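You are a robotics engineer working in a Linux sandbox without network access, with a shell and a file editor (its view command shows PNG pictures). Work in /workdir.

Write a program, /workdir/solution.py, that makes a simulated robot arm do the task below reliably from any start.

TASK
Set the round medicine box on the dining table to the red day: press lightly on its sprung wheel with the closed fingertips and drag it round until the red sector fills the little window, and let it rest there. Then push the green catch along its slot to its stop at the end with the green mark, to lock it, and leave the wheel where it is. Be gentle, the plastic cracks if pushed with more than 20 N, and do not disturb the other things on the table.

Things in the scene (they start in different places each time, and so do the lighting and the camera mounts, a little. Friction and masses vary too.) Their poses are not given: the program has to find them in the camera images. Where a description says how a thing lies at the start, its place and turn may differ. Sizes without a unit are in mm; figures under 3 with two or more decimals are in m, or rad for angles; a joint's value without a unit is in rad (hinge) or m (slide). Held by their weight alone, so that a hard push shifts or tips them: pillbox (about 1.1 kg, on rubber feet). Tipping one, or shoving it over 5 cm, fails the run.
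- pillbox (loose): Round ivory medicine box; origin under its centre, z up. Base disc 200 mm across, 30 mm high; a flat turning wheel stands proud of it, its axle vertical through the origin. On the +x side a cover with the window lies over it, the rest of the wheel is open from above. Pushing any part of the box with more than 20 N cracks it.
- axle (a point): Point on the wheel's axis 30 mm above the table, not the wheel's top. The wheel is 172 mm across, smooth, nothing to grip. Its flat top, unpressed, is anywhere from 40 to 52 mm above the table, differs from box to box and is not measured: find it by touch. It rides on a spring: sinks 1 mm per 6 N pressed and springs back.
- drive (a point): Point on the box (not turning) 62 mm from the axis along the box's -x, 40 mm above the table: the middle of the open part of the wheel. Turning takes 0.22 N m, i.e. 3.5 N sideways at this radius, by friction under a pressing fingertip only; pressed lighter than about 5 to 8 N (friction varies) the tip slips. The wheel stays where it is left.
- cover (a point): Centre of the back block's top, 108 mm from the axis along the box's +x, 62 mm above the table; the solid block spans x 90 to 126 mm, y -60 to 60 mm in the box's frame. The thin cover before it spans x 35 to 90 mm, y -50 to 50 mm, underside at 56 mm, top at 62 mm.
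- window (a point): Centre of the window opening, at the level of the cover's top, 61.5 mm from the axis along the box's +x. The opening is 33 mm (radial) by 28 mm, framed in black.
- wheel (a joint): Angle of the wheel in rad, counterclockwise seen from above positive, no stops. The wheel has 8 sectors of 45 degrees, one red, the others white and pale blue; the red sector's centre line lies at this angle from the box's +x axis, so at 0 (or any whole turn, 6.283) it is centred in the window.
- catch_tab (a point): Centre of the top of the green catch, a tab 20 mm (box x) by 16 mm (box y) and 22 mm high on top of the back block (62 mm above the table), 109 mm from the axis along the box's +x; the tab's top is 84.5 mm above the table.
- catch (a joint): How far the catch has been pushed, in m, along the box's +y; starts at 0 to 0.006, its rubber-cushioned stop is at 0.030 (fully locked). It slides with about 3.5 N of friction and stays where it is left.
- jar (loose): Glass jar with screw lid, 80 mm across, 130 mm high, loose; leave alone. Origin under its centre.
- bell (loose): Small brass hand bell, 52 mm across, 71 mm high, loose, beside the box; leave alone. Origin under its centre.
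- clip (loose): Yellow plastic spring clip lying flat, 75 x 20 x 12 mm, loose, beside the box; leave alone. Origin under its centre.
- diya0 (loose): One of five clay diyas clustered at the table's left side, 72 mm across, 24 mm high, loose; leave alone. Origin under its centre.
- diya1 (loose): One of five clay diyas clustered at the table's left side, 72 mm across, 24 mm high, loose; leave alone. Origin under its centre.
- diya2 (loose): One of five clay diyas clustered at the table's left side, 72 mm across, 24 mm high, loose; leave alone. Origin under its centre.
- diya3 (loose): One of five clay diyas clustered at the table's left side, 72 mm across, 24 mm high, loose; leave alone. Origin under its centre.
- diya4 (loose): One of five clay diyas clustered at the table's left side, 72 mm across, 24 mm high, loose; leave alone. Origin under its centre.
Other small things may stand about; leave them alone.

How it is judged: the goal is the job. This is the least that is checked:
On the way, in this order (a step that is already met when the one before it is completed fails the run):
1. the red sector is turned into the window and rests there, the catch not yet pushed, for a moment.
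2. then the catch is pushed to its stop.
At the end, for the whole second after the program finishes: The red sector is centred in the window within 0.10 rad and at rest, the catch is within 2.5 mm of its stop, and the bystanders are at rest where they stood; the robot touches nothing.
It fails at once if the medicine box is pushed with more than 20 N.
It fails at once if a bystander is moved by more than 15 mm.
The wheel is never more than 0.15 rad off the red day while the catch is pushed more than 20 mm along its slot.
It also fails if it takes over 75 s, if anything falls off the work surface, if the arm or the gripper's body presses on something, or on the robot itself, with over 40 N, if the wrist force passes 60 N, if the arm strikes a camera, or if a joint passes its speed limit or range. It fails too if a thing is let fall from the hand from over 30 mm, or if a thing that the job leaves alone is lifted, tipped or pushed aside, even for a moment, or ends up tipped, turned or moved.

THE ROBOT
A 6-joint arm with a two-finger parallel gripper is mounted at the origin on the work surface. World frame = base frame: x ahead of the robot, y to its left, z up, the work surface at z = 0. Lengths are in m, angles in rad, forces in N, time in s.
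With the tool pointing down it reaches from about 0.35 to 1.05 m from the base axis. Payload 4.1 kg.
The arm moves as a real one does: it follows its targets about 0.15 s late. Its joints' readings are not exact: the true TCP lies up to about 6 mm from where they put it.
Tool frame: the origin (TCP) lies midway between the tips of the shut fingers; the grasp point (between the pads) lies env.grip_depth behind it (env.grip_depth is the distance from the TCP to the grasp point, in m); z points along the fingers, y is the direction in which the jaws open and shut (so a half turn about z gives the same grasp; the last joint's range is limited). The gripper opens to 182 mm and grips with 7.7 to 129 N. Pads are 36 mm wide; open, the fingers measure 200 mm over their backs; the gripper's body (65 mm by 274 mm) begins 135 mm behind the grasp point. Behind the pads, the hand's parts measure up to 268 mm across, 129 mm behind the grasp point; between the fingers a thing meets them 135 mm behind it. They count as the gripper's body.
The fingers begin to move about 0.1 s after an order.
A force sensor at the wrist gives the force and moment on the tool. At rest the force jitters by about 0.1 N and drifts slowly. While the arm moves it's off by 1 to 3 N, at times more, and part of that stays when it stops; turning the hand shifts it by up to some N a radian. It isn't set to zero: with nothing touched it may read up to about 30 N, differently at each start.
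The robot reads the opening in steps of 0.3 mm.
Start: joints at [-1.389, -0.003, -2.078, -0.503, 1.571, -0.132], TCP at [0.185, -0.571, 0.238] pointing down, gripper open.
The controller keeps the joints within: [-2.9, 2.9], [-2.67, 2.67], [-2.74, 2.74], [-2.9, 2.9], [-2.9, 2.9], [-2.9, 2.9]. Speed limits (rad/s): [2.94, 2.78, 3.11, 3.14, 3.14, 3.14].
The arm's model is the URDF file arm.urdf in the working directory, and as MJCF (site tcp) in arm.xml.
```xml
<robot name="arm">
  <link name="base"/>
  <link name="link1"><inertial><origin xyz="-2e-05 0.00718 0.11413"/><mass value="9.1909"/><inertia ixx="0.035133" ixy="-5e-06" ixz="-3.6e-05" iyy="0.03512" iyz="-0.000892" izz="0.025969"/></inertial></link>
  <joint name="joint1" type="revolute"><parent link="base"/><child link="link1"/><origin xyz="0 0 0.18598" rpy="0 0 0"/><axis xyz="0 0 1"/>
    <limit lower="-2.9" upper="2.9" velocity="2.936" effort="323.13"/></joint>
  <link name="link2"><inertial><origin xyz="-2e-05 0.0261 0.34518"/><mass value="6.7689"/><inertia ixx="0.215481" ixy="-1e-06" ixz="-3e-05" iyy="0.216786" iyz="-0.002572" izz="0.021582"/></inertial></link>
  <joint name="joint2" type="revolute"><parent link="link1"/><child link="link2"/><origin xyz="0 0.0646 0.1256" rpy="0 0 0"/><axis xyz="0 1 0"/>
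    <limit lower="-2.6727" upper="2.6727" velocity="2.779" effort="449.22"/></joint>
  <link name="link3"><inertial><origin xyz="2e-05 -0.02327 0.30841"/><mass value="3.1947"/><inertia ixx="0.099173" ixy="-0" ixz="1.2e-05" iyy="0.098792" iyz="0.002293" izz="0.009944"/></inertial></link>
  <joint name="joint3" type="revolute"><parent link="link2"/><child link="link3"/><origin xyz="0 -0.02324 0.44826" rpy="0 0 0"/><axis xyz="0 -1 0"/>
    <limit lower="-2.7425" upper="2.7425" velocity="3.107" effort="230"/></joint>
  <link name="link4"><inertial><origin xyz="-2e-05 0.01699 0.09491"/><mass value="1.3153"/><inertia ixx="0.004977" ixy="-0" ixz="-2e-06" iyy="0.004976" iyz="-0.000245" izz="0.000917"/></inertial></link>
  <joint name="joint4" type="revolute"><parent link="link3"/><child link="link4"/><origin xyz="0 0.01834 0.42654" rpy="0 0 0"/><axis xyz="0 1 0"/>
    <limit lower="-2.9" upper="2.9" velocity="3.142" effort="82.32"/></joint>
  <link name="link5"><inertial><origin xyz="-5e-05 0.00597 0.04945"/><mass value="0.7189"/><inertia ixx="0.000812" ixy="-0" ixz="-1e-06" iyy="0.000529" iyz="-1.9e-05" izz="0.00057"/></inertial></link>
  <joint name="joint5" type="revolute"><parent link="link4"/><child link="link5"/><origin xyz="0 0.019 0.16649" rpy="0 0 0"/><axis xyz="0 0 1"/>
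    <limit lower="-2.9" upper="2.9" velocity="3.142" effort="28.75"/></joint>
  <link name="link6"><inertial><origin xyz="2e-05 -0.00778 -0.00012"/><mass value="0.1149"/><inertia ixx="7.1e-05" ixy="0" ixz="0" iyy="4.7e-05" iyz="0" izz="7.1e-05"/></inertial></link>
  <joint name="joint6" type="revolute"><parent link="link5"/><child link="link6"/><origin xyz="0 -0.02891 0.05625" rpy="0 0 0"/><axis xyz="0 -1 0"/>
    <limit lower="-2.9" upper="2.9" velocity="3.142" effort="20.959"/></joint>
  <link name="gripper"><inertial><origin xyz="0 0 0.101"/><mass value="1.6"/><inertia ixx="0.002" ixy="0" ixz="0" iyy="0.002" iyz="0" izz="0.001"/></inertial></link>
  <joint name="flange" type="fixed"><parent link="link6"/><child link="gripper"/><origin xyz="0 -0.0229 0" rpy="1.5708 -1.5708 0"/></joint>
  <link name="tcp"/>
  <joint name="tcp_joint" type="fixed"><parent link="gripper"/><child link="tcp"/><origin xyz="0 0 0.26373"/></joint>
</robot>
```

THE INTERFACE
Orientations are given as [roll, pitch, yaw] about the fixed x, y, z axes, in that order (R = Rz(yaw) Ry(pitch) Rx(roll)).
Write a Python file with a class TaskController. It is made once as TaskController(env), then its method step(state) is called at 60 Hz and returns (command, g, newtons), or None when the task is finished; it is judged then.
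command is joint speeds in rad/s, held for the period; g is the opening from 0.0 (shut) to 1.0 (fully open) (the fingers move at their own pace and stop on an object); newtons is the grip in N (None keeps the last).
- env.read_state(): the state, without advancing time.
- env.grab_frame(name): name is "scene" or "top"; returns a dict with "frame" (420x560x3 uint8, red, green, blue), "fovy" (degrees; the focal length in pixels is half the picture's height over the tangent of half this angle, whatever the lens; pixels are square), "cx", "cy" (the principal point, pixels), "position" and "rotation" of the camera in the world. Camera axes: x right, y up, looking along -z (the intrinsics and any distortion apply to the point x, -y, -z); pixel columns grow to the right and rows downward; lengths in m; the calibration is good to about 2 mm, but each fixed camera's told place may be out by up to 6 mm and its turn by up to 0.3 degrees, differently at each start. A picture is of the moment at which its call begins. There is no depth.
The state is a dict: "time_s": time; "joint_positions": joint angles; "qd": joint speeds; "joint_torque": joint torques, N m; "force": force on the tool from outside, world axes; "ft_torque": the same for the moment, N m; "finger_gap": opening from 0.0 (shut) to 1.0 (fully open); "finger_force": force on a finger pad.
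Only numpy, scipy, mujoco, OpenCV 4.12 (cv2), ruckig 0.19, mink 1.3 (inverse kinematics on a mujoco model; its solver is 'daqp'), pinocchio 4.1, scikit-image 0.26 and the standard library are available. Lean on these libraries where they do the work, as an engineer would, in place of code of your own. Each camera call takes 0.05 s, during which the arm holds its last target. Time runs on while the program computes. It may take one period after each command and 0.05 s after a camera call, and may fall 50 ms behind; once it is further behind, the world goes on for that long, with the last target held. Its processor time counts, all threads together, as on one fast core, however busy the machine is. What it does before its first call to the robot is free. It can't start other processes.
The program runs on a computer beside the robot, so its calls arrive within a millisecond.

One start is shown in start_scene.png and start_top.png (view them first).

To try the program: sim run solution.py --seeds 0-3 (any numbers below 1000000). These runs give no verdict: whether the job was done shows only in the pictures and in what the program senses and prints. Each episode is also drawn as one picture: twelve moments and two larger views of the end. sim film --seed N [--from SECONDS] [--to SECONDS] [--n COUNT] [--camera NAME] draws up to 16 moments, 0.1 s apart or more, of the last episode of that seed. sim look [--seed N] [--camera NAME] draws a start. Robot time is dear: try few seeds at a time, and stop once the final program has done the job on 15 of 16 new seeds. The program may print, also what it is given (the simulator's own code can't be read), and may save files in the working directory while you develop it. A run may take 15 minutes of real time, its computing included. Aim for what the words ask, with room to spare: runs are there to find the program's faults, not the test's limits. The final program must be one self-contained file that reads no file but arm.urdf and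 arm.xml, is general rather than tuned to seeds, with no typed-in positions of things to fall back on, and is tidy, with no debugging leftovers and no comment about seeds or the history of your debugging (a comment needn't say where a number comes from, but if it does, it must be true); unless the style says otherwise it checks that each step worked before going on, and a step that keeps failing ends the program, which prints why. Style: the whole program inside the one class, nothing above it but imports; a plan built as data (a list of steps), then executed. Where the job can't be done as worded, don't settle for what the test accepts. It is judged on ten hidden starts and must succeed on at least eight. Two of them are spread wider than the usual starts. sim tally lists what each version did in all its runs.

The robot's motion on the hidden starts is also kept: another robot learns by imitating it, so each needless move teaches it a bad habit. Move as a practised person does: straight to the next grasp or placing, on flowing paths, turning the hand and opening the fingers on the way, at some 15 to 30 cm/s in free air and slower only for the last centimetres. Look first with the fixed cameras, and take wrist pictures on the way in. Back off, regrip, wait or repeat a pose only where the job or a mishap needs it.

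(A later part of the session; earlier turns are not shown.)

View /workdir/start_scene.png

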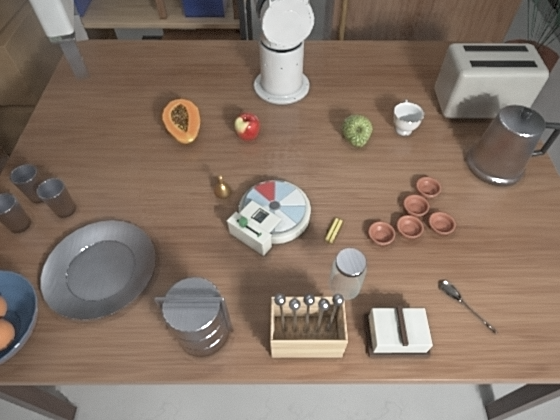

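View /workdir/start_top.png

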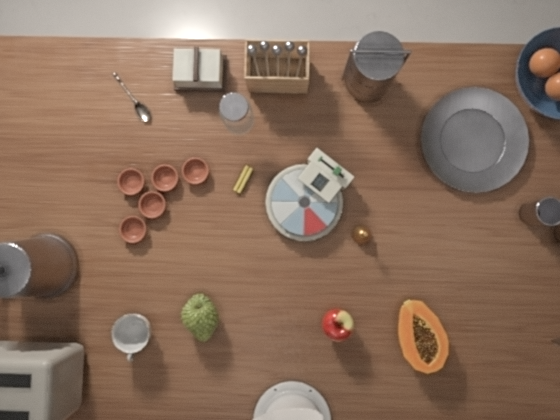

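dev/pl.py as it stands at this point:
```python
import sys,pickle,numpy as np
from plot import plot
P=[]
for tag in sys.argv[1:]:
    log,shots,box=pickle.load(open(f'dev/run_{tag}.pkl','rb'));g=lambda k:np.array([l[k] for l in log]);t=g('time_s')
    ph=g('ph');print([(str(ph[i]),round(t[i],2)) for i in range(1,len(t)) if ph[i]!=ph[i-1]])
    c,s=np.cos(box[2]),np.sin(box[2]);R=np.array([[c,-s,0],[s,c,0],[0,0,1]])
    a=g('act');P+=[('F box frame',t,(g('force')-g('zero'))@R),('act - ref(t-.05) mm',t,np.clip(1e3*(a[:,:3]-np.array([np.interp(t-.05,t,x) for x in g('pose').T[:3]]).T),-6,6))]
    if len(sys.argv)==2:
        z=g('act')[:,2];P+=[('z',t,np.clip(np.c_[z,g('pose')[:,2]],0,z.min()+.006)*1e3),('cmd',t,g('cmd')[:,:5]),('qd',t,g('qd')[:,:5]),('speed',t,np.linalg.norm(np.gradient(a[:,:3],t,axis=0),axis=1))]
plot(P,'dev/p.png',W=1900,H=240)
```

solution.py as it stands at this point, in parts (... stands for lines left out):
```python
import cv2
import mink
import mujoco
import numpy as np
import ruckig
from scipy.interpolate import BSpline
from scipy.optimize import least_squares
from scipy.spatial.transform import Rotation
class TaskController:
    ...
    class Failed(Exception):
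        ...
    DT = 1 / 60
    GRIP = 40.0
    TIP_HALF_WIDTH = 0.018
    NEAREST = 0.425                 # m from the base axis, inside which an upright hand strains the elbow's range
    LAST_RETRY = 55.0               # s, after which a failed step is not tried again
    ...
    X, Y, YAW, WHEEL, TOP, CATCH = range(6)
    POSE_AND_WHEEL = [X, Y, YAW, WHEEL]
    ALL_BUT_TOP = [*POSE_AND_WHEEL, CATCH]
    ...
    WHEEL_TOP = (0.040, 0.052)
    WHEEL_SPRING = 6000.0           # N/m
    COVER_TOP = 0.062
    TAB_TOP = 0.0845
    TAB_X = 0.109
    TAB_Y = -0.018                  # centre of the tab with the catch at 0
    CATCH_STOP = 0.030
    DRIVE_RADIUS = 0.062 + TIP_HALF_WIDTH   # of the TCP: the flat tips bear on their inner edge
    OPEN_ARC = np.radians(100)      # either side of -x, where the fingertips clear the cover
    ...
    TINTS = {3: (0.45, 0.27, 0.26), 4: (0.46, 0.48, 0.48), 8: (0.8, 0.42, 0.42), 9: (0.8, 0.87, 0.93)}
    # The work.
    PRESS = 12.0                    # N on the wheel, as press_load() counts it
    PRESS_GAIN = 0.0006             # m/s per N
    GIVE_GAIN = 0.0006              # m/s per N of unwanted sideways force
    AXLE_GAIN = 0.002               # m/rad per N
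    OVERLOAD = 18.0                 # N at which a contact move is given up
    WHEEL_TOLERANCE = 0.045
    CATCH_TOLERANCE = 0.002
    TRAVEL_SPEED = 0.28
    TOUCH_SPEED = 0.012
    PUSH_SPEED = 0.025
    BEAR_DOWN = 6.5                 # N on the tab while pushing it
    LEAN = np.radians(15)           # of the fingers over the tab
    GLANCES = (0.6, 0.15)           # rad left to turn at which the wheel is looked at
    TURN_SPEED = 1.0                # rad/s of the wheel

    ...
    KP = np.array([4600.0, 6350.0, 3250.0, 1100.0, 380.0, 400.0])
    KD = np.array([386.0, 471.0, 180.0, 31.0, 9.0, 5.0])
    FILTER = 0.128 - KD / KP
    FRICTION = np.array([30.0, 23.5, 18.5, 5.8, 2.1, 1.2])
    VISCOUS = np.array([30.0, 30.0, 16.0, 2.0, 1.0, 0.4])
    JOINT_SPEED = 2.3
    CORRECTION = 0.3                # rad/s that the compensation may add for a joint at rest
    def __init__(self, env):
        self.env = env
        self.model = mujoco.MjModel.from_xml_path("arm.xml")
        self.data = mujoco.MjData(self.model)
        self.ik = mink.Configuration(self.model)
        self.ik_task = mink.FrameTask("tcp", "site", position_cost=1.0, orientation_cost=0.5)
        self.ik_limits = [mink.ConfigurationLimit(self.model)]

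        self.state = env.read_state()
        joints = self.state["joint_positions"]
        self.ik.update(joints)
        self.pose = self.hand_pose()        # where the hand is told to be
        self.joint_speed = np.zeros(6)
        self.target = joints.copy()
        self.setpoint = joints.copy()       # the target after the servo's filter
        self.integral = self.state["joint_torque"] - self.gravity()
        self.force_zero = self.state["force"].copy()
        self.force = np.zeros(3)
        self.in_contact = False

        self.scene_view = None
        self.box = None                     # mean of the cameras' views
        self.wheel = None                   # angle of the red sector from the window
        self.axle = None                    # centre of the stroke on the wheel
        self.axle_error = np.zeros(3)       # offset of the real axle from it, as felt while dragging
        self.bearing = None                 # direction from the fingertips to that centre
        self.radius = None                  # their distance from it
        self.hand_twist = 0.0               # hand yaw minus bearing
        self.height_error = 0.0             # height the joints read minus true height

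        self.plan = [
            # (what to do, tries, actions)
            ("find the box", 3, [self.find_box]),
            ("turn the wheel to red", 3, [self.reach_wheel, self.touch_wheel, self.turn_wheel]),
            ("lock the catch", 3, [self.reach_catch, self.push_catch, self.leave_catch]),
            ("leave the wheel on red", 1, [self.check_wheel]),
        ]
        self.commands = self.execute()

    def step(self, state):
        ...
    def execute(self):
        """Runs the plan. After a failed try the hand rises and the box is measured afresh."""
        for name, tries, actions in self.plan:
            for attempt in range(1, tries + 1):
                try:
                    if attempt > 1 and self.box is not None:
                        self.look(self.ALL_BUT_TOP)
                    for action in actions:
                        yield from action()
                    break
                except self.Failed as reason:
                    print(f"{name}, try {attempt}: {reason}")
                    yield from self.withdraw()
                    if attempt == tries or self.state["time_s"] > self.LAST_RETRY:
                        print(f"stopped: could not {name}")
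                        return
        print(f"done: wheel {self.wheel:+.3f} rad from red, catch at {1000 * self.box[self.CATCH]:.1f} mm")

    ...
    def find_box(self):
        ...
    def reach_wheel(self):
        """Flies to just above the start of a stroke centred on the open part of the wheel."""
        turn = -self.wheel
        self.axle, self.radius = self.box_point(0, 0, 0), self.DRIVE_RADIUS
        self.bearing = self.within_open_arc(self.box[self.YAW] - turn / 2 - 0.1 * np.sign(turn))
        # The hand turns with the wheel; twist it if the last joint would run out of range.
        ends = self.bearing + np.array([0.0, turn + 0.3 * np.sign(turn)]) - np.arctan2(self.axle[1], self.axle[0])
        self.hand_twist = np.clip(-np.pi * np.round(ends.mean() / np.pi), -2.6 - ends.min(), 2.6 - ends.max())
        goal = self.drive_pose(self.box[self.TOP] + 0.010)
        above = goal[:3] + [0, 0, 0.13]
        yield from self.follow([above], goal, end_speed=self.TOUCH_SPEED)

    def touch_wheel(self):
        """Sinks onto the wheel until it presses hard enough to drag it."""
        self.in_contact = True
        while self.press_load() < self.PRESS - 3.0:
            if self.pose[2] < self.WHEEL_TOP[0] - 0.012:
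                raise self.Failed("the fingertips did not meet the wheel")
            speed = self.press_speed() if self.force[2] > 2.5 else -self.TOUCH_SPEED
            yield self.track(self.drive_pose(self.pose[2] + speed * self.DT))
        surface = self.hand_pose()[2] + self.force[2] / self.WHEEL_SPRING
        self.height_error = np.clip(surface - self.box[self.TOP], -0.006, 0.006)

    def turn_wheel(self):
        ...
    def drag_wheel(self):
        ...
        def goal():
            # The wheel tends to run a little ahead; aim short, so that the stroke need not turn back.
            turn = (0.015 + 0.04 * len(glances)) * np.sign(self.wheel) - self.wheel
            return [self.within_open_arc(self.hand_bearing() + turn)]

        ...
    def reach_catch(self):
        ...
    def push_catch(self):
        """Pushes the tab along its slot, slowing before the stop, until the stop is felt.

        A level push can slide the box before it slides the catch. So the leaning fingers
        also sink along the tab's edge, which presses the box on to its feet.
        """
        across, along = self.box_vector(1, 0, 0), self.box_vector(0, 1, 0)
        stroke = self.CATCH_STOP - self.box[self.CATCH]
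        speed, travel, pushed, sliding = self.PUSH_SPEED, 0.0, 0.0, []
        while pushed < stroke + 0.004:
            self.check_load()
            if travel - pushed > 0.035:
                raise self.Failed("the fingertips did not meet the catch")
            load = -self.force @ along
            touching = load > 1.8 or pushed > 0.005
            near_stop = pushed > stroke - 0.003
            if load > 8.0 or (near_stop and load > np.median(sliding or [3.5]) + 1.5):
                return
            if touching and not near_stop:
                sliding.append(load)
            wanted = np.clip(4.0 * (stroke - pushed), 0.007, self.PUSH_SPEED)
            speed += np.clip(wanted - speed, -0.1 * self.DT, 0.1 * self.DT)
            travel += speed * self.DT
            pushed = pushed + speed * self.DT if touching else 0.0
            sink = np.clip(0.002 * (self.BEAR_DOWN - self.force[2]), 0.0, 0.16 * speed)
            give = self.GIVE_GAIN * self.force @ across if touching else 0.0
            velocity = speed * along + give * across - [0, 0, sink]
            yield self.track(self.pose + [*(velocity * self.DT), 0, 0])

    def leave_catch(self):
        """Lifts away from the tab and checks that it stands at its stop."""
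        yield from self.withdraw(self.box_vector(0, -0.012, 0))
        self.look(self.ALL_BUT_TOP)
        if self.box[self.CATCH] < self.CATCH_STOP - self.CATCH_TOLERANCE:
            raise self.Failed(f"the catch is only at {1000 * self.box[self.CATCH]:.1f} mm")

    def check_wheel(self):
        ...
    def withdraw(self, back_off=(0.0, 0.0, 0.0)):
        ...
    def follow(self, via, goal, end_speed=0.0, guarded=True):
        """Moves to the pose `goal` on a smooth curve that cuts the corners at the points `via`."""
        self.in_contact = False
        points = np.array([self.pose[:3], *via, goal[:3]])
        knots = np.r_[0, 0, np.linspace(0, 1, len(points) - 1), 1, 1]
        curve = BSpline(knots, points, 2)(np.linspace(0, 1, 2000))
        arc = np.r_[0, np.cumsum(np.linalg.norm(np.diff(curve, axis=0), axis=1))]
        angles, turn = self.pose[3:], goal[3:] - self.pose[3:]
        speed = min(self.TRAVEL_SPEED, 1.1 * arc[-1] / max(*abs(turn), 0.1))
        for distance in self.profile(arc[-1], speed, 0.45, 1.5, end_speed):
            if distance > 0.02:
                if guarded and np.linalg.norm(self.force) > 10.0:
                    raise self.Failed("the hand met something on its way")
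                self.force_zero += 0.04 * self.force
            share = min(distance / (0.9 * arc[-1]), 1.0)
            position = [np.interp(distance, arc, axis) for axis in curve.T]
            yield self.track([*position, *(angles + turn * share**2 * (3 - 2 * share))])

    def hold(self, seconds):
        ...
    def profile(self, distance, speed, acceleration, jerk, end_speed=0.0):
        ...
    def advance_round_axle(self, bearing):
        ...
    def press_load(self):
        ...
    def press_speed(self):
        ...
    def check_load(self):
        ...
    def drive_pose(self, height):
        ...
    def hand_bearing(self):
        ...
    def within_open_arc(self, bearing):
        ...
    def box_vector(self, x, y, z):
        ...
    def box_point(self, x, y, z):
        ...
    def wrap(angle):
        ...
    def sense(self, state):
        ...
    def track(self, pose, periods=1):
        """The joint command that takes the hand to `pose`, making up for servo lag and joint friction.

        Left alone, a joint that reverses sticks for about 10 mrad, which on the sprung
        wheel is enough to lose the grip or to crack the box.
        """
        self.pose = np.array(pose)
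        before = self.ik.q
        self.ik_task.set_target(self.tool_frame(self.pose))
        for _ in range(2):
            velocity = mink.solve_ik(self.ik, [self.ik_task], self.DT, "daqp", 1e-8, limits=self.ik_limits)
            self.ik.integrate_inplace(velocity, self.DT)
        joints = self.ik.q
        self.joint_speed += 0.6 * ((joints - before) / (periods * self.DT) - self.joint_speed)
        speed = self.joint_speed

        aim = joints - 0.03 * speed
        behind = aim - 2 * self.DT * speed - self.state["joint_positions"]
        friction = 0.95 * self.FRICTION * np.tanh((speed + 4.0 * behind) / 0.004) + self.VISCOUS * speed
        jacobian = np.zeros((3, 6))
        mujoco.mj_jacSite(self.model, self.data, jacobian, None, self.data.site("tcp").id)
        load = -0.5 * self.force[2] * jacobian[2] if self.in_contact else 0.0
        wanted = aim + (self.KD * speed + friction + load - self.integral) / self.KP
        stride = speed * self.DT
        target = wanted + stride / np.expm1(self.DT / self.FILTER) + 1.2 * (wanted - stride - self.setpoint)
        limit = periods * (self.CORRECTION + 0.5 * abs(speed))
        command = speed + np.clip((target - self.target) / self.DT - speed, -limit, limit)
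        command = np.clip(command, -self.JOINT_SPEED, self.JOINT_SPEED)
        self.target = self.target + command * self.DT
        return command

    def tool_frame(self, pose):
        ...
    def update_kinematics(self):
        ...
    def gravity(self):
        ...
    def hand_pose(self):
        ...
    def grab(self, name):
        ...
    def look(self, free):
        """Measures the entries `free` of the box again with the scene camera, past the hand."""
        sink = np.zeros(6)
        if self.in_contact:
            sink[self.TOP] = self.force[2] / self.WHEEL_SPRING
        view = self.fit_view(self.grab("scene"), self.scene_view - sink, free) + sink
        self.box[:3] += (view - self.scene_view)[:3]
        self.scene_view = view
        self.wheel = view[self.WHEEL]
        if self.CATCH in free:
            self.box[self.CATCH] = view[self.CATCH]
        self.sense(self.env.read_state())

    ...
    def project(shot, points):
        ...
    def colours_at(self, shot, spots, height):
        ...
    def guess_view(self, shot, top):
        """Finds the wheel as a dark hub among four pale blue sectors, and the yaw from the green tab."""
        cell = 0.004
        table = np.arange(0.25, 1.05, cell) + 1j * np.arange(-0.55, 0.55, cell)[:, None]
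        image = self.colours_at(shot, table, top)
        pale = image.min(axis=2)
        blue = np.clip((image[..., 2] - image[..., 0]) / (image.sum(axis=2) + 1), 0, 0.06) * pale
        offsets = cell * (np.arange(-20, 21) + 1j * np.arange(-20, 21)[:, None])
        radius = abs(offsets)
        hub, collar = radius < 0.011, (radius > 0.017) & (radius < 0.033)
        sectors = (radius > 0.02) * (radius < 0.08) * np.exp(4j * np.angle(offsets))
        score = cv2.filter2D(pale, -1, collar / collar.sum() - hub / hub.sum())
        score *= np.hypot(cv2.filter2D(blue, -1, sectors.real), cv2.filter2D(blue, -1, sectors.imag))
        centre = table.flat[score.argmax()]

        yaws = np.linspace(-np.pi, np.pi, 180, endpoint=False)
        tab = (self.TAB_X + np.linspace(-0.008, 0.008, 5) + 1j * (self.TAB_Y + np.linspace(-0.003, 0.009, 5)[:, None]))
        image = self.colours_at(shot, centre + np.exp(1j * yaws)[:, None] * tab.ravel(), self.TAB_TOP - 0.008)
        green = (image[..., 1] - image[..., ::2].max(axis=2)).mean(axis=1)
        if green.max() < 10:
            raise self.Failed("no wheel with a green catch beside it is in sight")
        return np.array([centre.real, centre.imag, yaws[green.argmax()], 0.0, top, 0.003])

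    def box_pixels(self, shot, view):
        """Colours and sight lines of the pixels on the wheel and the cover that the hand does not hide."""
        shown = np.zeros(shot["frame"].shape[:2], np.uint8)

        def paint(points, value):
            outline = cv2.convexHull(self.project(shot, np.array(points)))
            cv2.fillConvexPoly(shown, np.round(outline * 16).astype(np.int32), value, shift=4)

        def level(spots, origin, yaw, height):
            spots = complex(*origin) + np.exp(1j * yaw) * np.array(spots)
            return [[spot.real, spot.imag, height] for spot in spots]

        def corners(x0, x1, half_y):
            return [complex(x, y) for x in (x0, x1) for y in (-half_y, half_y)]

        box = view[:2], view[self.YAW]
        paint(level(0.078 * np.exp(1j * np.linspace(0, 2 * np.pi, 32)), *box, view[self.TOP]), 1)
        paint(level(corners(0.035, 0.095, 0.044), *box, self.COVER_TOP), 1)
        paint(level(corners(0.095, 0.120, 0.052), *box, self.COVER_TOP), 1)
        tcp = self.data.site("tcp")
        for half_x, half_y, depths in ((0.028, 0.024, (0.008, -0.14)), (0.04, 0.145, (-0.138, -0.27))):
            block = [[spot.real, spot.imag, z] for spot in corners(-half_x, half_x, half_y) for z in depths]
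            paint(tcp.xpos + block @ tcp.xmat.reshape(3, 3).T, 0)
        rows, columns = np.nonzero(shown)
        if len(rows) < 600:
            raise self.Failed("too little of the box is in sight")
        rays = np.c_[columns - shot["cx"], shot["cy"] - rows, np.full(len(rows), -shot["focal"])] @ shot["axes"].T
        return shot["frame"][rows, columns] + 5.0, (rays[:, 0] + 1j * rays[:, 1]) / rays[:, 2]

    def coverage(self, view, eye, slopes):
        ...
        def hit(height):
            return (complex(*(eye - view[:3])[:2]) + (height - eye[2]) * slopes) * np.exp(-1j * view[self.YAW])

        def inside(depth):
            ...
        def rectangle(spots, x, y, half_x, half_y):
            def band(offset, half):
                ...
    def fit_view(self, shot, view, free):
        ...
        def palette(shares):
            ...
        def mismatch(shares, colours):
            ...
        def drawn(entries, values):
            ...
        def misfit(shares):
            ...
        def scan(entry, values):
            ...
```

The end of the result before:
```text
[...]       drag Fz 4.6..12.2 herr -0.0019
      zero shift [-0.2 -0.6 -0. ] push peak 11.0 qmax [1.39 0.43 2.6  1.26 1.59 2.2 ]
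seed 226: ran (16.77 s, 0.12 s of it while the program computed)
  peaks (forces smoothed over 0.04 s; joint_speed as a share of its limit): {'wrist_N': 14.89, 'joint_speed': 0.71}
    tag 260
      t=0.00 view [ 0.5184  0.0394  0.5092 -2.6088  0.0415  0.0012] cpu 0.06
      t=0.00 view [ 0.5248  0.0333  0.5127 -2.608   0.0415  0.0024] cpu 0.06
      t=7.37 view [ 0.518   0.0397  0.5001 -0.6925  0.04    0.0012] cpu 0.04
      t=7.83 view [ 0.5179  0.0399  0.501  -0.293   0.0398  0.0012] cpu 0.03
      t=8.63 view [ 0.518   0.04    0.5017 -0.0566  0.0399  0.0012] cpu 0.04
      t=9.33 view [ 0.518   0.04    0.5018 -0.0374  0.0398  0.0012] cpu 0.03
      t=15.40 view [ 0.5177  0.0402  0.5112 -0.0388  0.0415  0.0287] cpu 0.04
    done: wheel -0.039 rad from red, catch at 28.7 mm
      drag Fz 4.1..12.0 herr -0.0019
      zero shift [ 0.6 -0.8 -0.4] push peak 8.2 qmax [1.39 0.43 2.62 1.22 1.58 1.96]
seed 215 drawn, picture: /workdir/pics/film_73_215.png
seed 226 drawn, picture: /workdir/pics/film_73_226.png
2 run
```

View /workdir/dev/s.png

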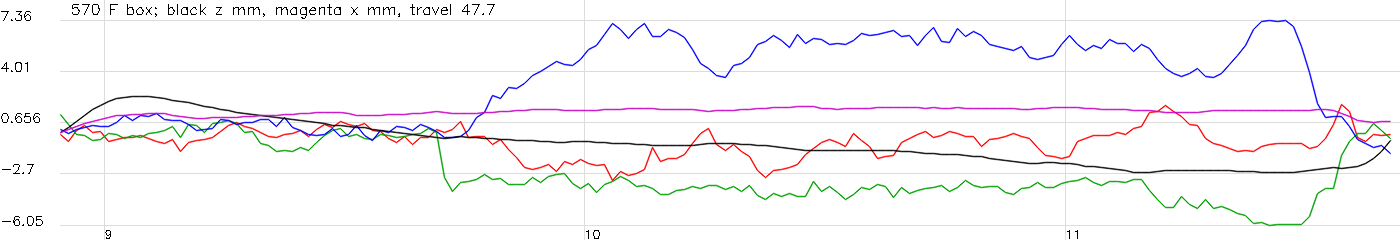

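```bash
cd /workdir; python3 dev/pl.py 974 260; sim film --seed 215 --from 2.5 --to 15 --n 16
```

View /workdir/dev/p.png

View /workdir/pics/film_73_215.png

```text
[('reach_wheel', np.float64(0.23)), ('touch_wheel', np.float64(3.62)), ('drag_wheel', np.float64(4.77)), ('reach_catch', np.float64(8.53)), ('push_catch', np.float64(10.42)), ('withdraw', np.float64(12.85))]
[('reach_wheel', np.float64(0.23)), ('touch_wheel', np.float64(3.9)), ('drag_wheel', np.float64(5.07)), ('reach_catch', np.float64(9.33)), ('push_catch', np.float64(11.2)), ('withdraw', np.float64(13.83))]
picture: /workdir/pics/part_0_215.png
```

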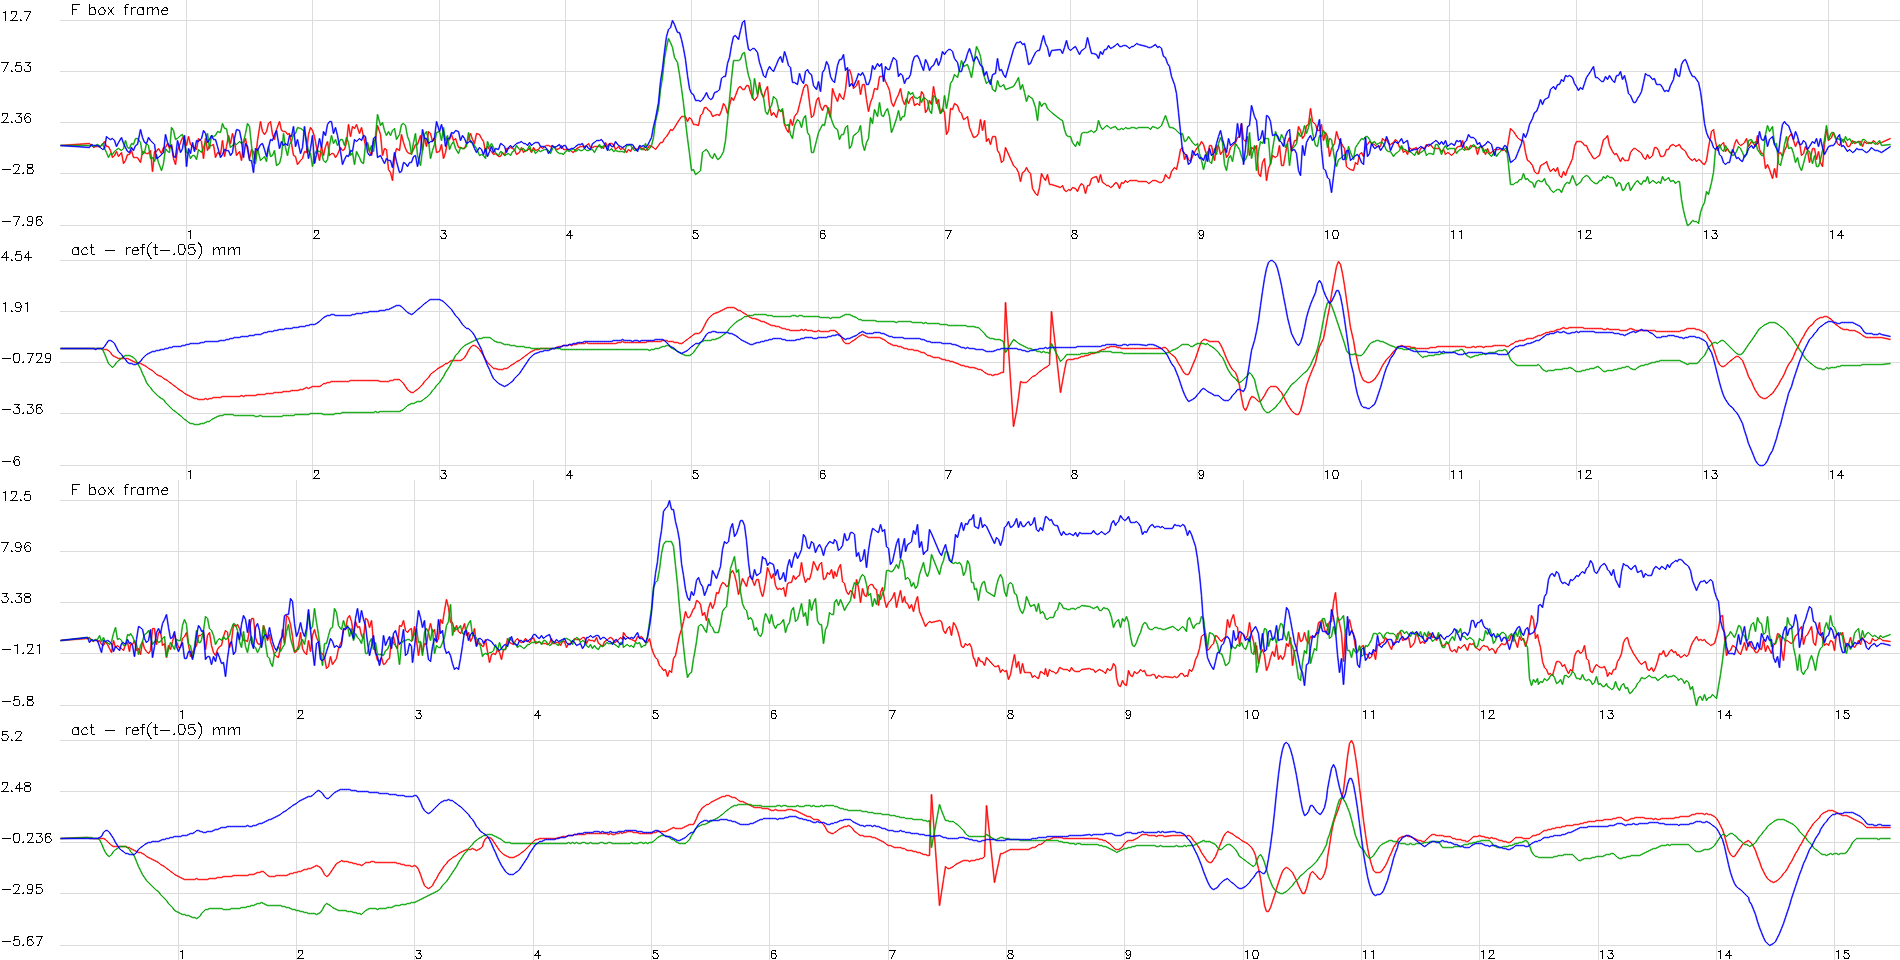

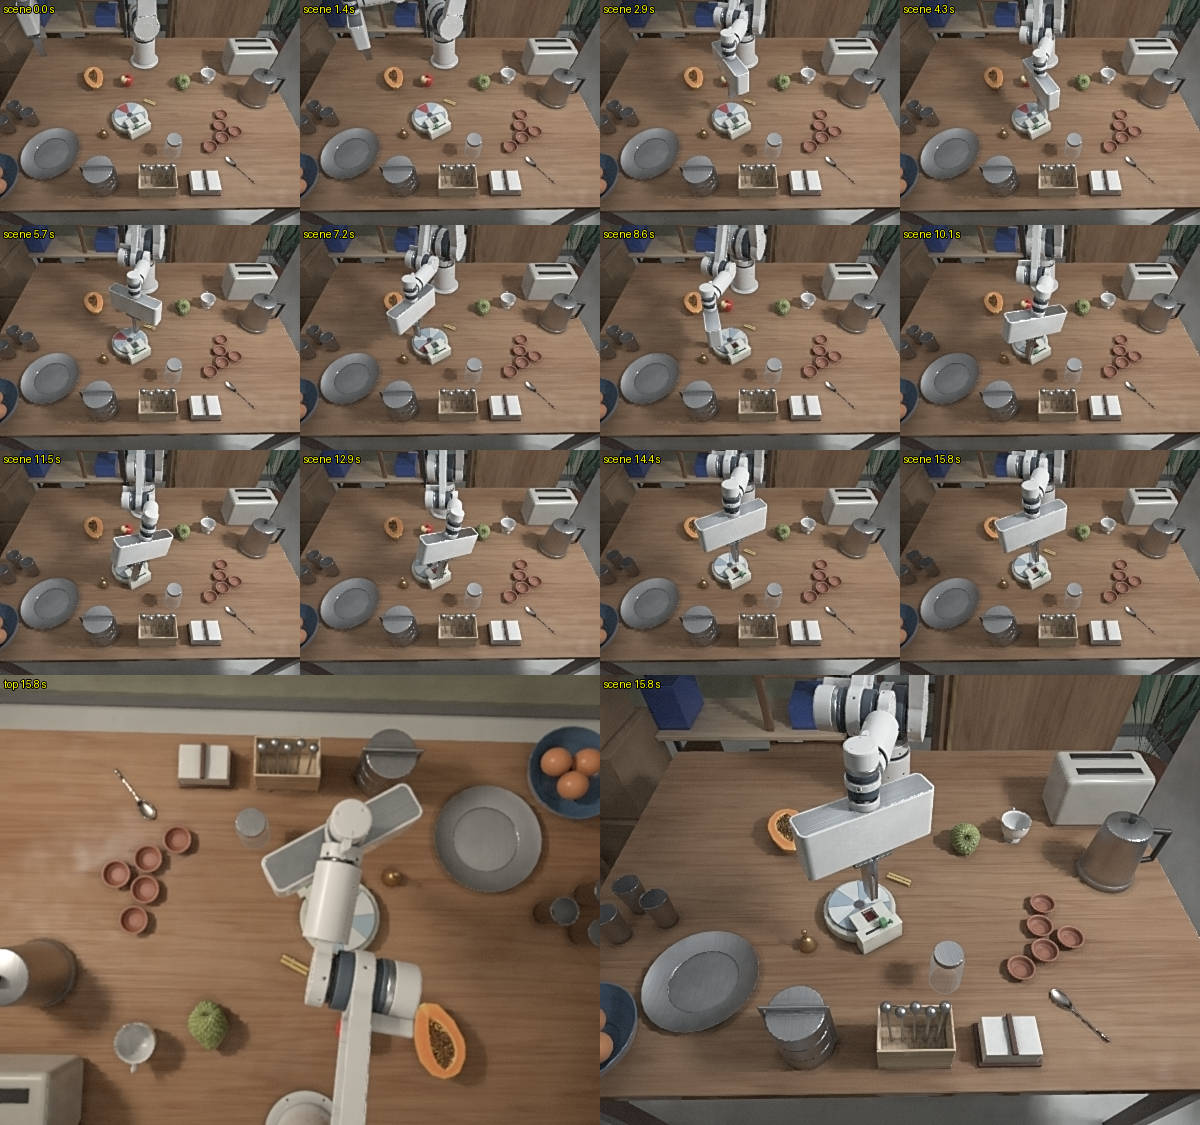

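```bash
cd /workdir; python3 - <<'E'
s=open('solution.py').read()
def rep(a,b):
    global s
    assert a in s,a
    s=s.replace(a,b)
def cut(a,b,new):
    global s
    i=s.index(a);j=s.index(b,i);s=s[:i]+new+s[j:]
rep("TOUCH_SPEED = 0.012","TOUCH_SPEED = 0.010")
rep("self.box[self.TOP] + 0.010","self.box[self.TOP] + 0.008")
rep("self.PRESS - 3.0","self.PRESS - 4.0")
rep('''            speed = self.press_speed() if self.force[2] > 2.5 else -self.TOUCH_SPEED
''','''            speed = -self.TOUCH_SPEED
            if self.press_load() > 2.0:
                speed = self.press_speed()
                self.advance_round_axle(self.bearing)
''')
rep("turn = (0.015 + 0.04 * len(glances)) * np.sign(self.wheel) - self.wheel","short = min(0.015, 0.08 * abs(self.wheel)) + 0.04 * len(glances)\n            turn = short * np.sign(self.wheel) - self.wheel")
rep("    CATCH_TOLERANCE = 0.002\n","    CATCH_TOLERANCE = 0.0015        # doubled once the stop has been felt\n")
rep("        while pushed < stroke + 0.004:","        self.stop_felt = False\n        while pushed < stroke + 0.004:")
rep("+ 1.5):\n                return","+ 1.5):\n                self.stop_felt = near_stop\n                return")
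rep("self.CATCH_STOP - self.CATCH_TOLERANCE:","self.CATCH_STOP - self.CATCH_TOLERANCE * (2 if self.stop_felt else 1):")
rep("\n        self.plan = [","        self.stop_felt = False\n\n        self.plan = [")
rep("self.look(self.ALL_BUT_TOP)\n        if self.box","self.look(self.ALL_BUT_TOP)\n        if self.box")
rep("        aim = joints - 0.03 * speed\n","        # The set point at which the servo gives the torque needed, then the target that leads its filter there.\n        aim = joints - 0.03 * speed\n")
rep("        tab = (self.TAB_X + np.linspace(-0.008, 0.008, 5) + 1j * (self.TAB_Y + np.linspace(-0.003, 0.009, 5)[:, None]))","        tab = self.TAB_X + np.linspace(-0.008, 0.008, 5) + 1j * (self.TAB_Y + np.linspace(-0.003, 0.009, 5)[:, None])")
rep("(complex(*(eye - view[:3])[:2]) +","(complex(*(eye[:2] - view[:2])) +")
rep("        self.box[:3] += (view - self.scene_view)[:3]\n","        self.box[:3] += (view - self.scene_view)[:3]\n")
rep("            # Give way along the radius, where friction only eats up grip.\n","") if "only eats up" in s else 0
rep("                self.force_zero += 0.04 * self.force\n","                self.force_zero += 0.04 * self.force    # in free air, follow the sensor's drift\n")
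rep("        for half_x, half_y, depths in","        fingers, body = (0.028, 0.024, (0.008, -0.14)), (0.04, 0.145, (-0.138, -0.27))\n        for half_x, half_y, depths in")
rep("in ((0.028, 0.024, (0.008, -0.14)), (0.04, 0.145, (-0.138, -0.27))):","in (fingers, body):")
open('solution.py','w').write(s)
E
sim run solution.py --seeds 300-307 | grep -v printed | sed 's/(forces smoothed.*limit)//'
```

```text
seed 300: ran (14.54 s, 0.11 s of it while the program computed)
  peaks : {'wrist_N': 12.77, 'joint_speed': 0.61}
    done: wheel +0.002 rad from red, catch at 29.3 mm
seed 301: ran (13.81 s, 0.12 s of it while the program computed)
  peaks : {'wrist_N': 12.78, 'joint_speed': 0.45}
    done: wheel -0.011 rad from red, catch at 29.5 mm
seed 302: ran (13.86 s, 0.11 s of it while the program computed)
  peaks : {'wrist_N': 13.7, 'joint_speed': 0.44}
    done: wheel -0.018 rad from red, catch at 29.6 mm
seed 303: ran (14.13 s, 0.12 s of it while the program computed)
  peaks : {'wrist_N': 12.0, 'joint_speed': 0.45}
    done: wheel -0.015 rad from red, catch at 29.7 mm
seed 304: ran (14.19 s, 0.14 s of it while the program computed)
  peaks : {'wrist_N': 11.76, 'joint_speed': 0.45}
    done: wheel -0.001 rad from red, catch at 29.7 mm
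seed 305: ran (13.25 s, 0.13 s of it while the program computed)
  peaks : {'wrist_N': 10.62, 'joint_speed': 0.42}
    done: wheel +0.009 rad from red, catch at 30.0 mm
seed 306: ran (13.62 s, 0.12 s of it while the program computed)
  peaks : {'wrist_N': 11.74, 'joint_speed': 0.37}
    done: wheel -0.025 rad from red, catch at 29.7 mm
seed 307: ran (14.57 s, 0.12 s of it while the program computed)
  peaks : {'wrist_N': 12.84, 'joint_speed': 0.42}
    done: wheel +0.015 rad from red, catch at 29.2 mm
seed 300 drawn, picture: /workdir/pics/film_81_300.png
seed 301 drawn, picture: /workdir/pics/film_81_301.png
seed 302 drawn, picture: /workdir/pics/film_81_302.png
seed 303 drawn, picture: /workdir/pics/film_81_303.png
seed 304 drawn, picture: /workdir/pics/film_81_304.png
seed 305 drawn, picture: /workdir/pics/film_81_305.png
seed 306 drawn, picture: /workdir/pics/film_81_306.png
seed 307 drawn, picture: /workdir/pics/film_81_307.png
8 run
```

```bash
cd /workdir; sim run solution.py --seeds 308-315 | grep -v -e printed -e drawn | sed 's/(forces smoothed.*limit)//'; python3 - <<'E'
import cv2,glob,numpy as np
E=[];D=[]
for s in range(300,316):
    im=cv2.imread(sorted(glob.glob(f'pics/film_*_{s}.png'))[-1]);e=im[675+150:675+350,600+170:600+410].copy();e=cv2.resize(e,None,fx=2,fy=2,interpolation=cv2.INTER_CUBIC);cv2.putText(e,str(s),(5,20),0,.7,(0,255,255),2);E.append(e)
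    a,b=im[0:225,0:300],im[450:675,900:1200];D.append(cv2.resize(np.clip(cv2.absdiff(a,b)*4.,0,255).astype('u1'),None,fx=1.5,fy=1.5))
g=lambda L:np.vstack([np.hstack(L[i:i+4]) for i in range(0,16,4)])
cv2.imwrite('dev/r.png',g(E));cv2.imwrite('dev/s.png',g(D))
E
sim tally solution.py; awk 'length>120' solution.py; grep -n -i -e seed -e debug solution.py
```

View /workdir/dev/r.png

View /workdir/dev/s.png

```text
seed 308: ran (14.02 s, 0.12 s of it while the program computed)
  peaks : {'wrist_N': 12.09, 'joint_speed': 0.44}
    done: wheel -0.002 rad from red, catch at 29.3 mm
seed 309: ran (14.62 s, 0.14 s of it while the program computed)
  peaks : {'wrist_N': 12.35, 'joint_speed': 0.45}
    done: wheel -0.039 rad from red, catch at 29.7 mm
seed 310: ran (15.25 s, 0.1 s of it while the program computed)
  peaks : {'wrist_N': 13.95, 'joint_speed': 0.44}
    done: wheel -0.008 rad from red, catch at 29.5 mm
seed 311: ran (13.71 s, 0.12 s of it while the program computed)
  peaks : {'wrist_N': 14.34, 'joint_speed': 0.43}
    done: wheel -0.025 rad from red, catch at 29.9 mm
seed 312: ran (16.21 s, 0.11 s of it while the program computed)
  peaks : {'wrist_N': 13.51, 'joint_speed': 0.67}
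    done: wheel -0.055 rad from red, catch at 30.2 mm
seed 313: ran (15.32 s, 0.11 s of it while the program computed)
  peaks : {'wrist_N': 14.3, 'joint_speed': 0.71}
    done: wheel +0.021 rad from red, catch at 29.6 mm
seed 314: ran (14.12 s, 0.11 s of it while the program computed)
  peaks : {'wrist_N': 11.28, 'joint_speed': 0.43}
    done: wheel -0.016 rad from red, catch at 29.6 mm
seed 315: ran (13.68 s, 0.12 s of it while the program computed)
  peaks : {'wrist_N': 10.94, 'joint_speed': 0.36}
    done: wheel +0.008 rad from red, catch at 30.1 mm
8 run
versions 1-3: 15 runs
version 4, dev/logged.py: 1 runs, on seeds 10; peak wrist force 19 N, highest fall 0 mm, largest shift of a thing to be left alone 0 mm
version 5, dev/logged.py: 1 runs, on seeds 10; peak wrist force 15 N, highest fall 0 mm, largest shift of a thing to be left alone 0 mm
version 6, dev/logged.py: 1 runs, on seeds 10; peak wrist force 16 N, highest fall 0 mm, largest shift of a thing to be left alone 0 mm
version 7, dev/logged.py: 4 runs, on seeds 0-3; peak wrist force 19 N, highest fall 0 mm, largest shift of a thing to be left alone 0 mm
version 8, dev/logged.py: 2 runs, on seeds 2-3; peak wrist force 14 N, highest fall 0 mm, largest shift of a thing to be left alone 0 mm
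version 9, dev/logged.py: 8 runs, on seeds 100-107; peak wrist force 14 N, highest fall 0 mm, largest shift of a thing to be left alone 0 mm
version 10, dev/find.py: 30 runs, on seeds 200-229; peak wrist force 0 N, highest fall 0 mm, largest shift of a thing to be left alone 0 mm
version 11, dev/logged.py: 4 runs, on seeds 107,207,209,214; peak wrist force 14 N, highest fall 0 mm, largest shift of a thing to be left alone 0 mm
version 12, dev/logged.py: 4 runs, on seeds 10,104,107,222; peak wrist force 13 N, highest fall 0 mm, largest shift of a thing to be left alone 0 mm
version 13, dev/l2.py: 1 runs, on seeds 220; peak wrist force 12 N, highest fall 0 mm, largest shift of a thing to be left alone 0 mm
version 14, dev/l3.py: 2 runs, on seeds 215,226; peak wrist force 16 N, highest fall 0 mm, largest shift of a thing to be left alone 0 mm
version 15, solution.py as it stands: 16 runs, on seeds 300-315; peak wrist force 14 N, highest fall 0 mm, largest shift of a thing to be left alone 0 mm
```

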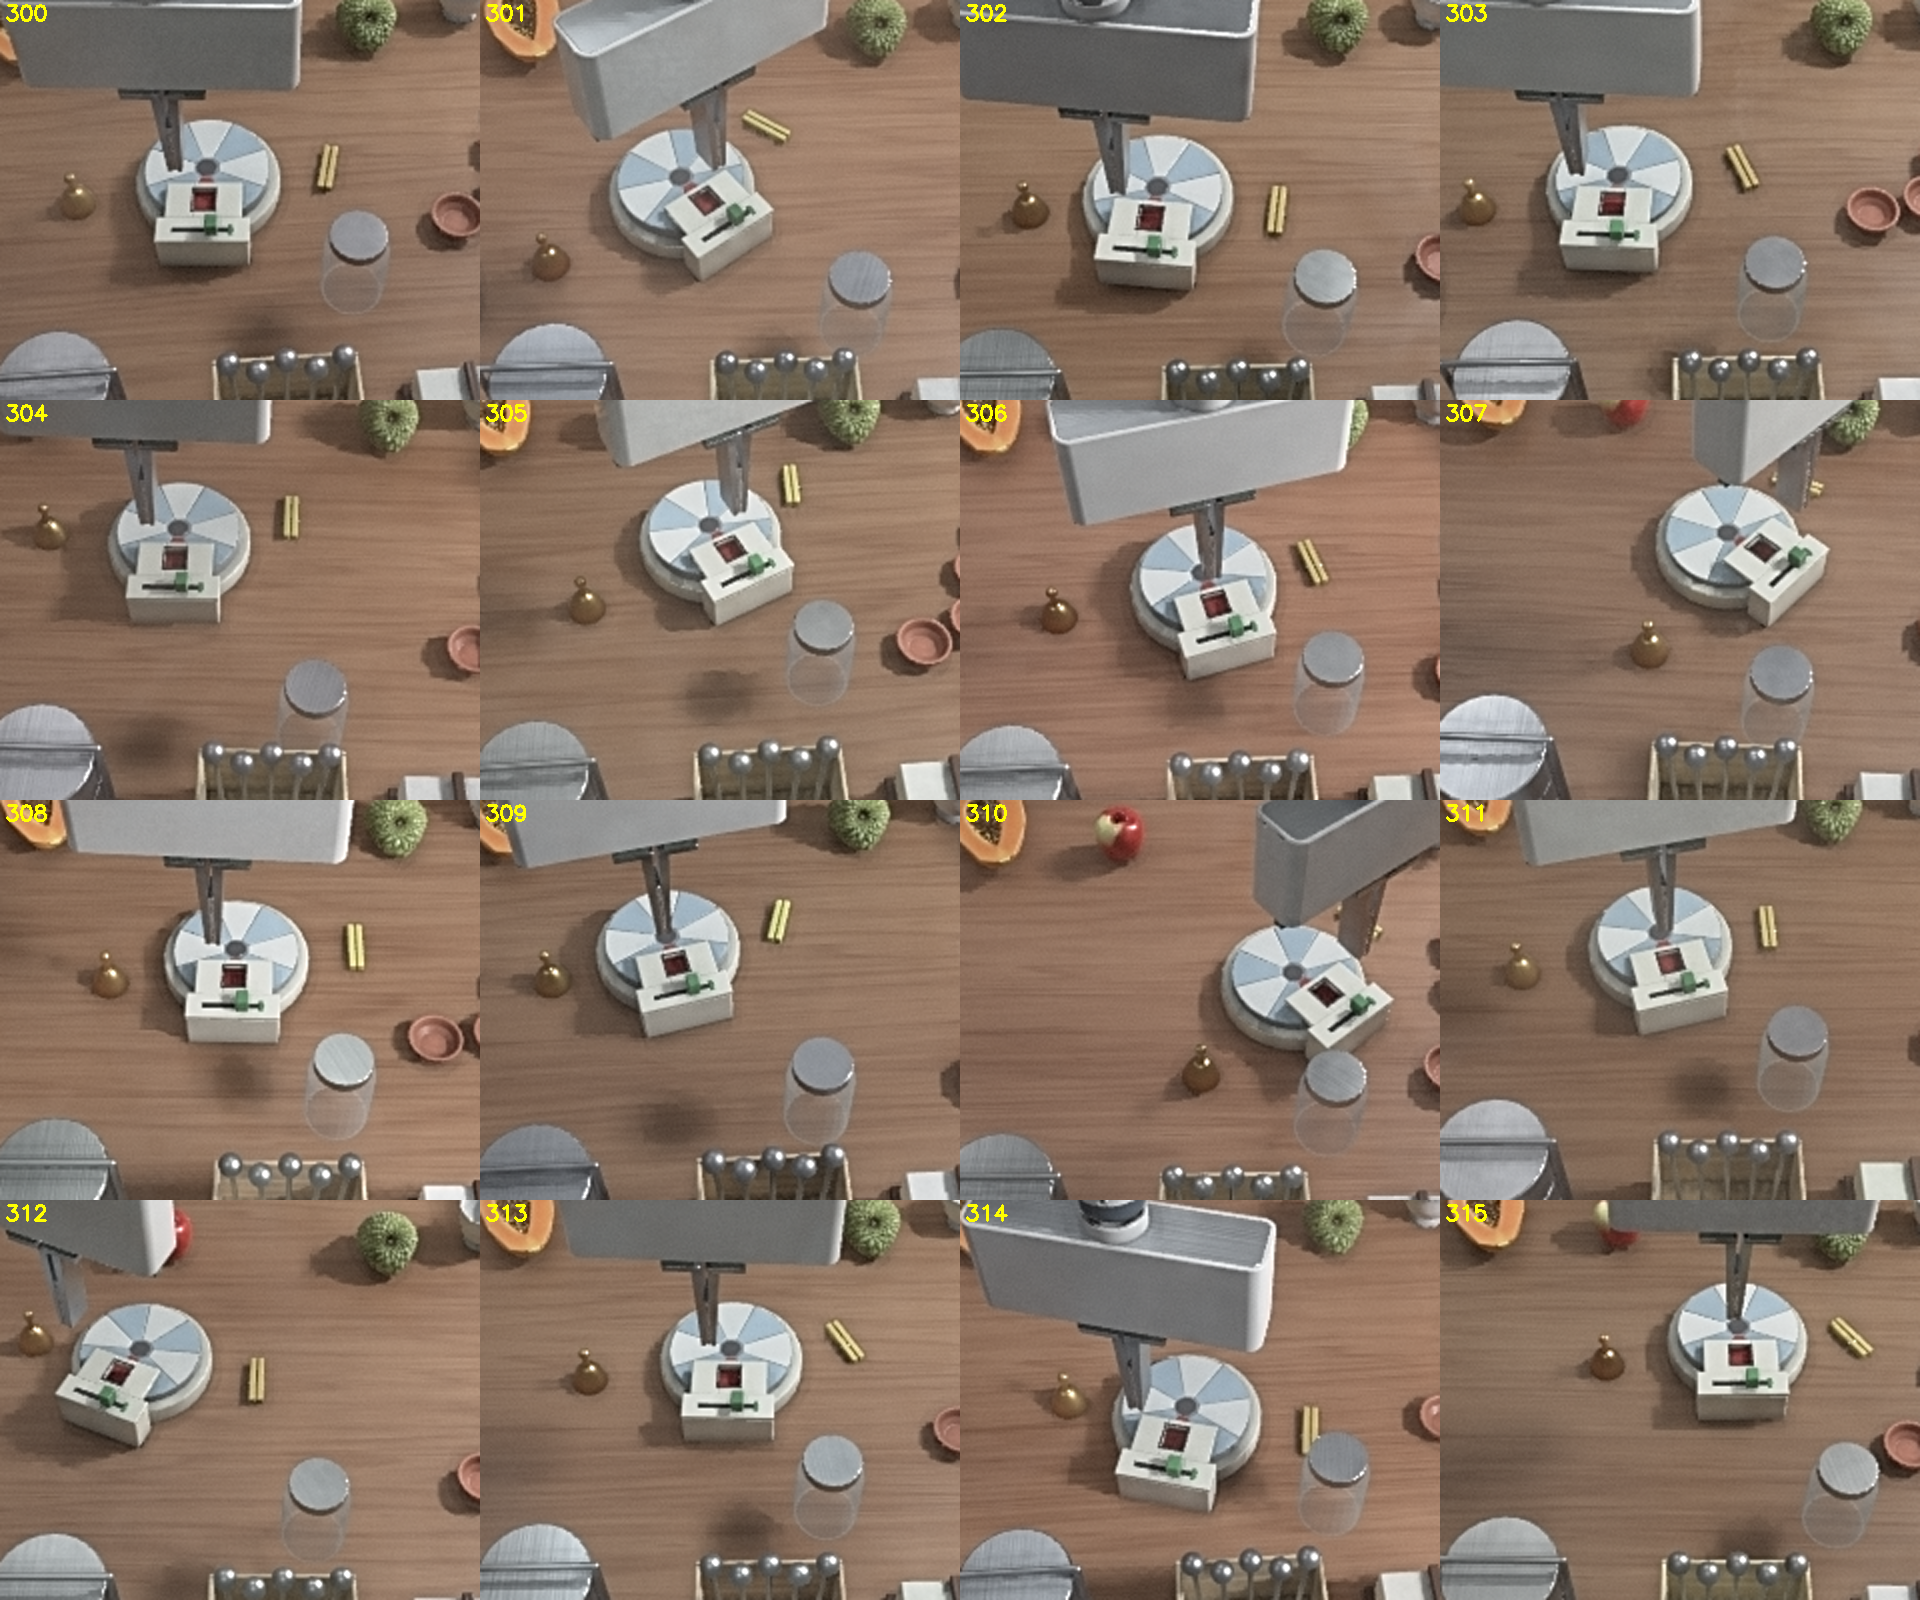

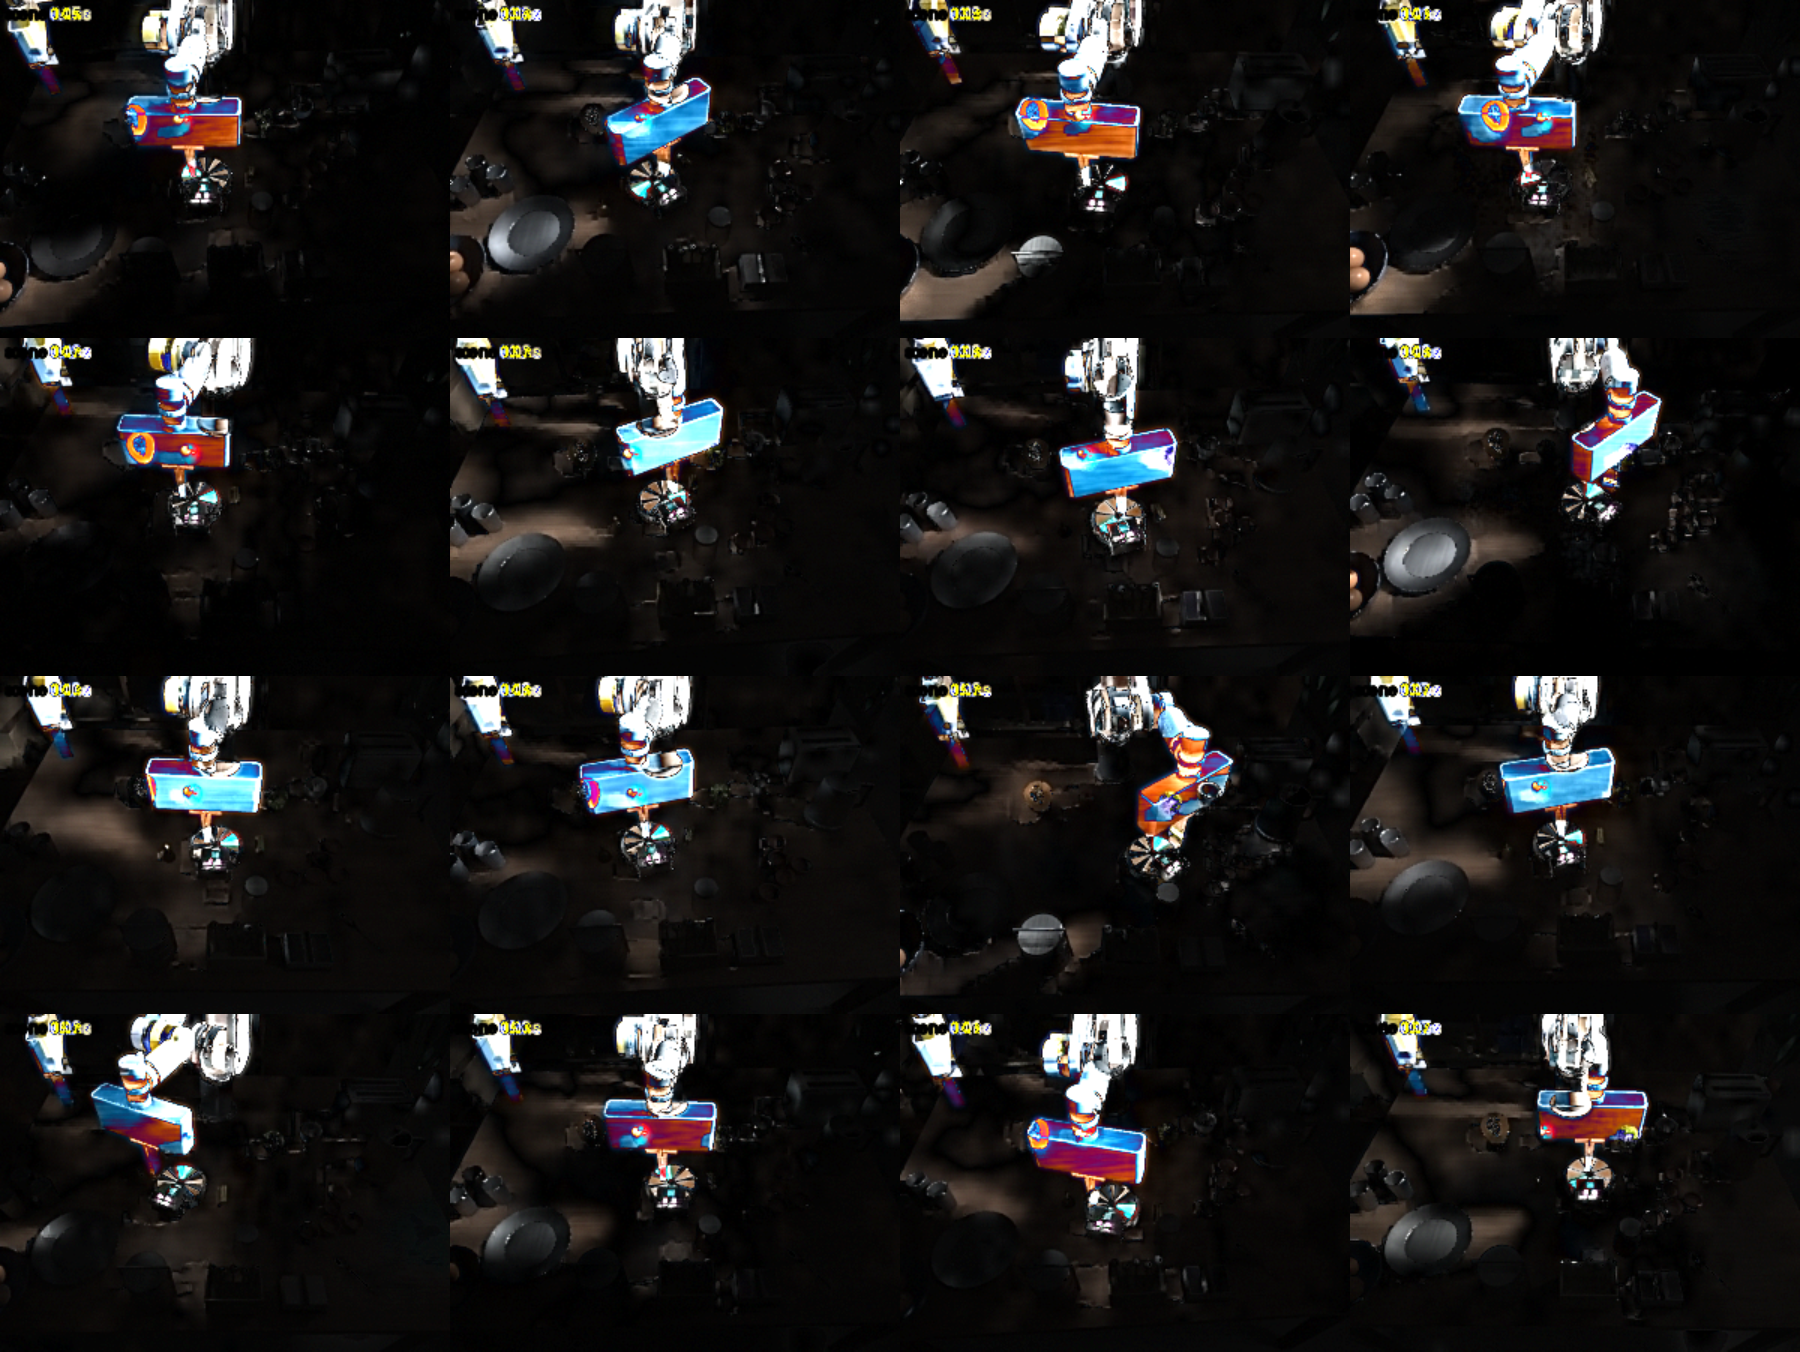

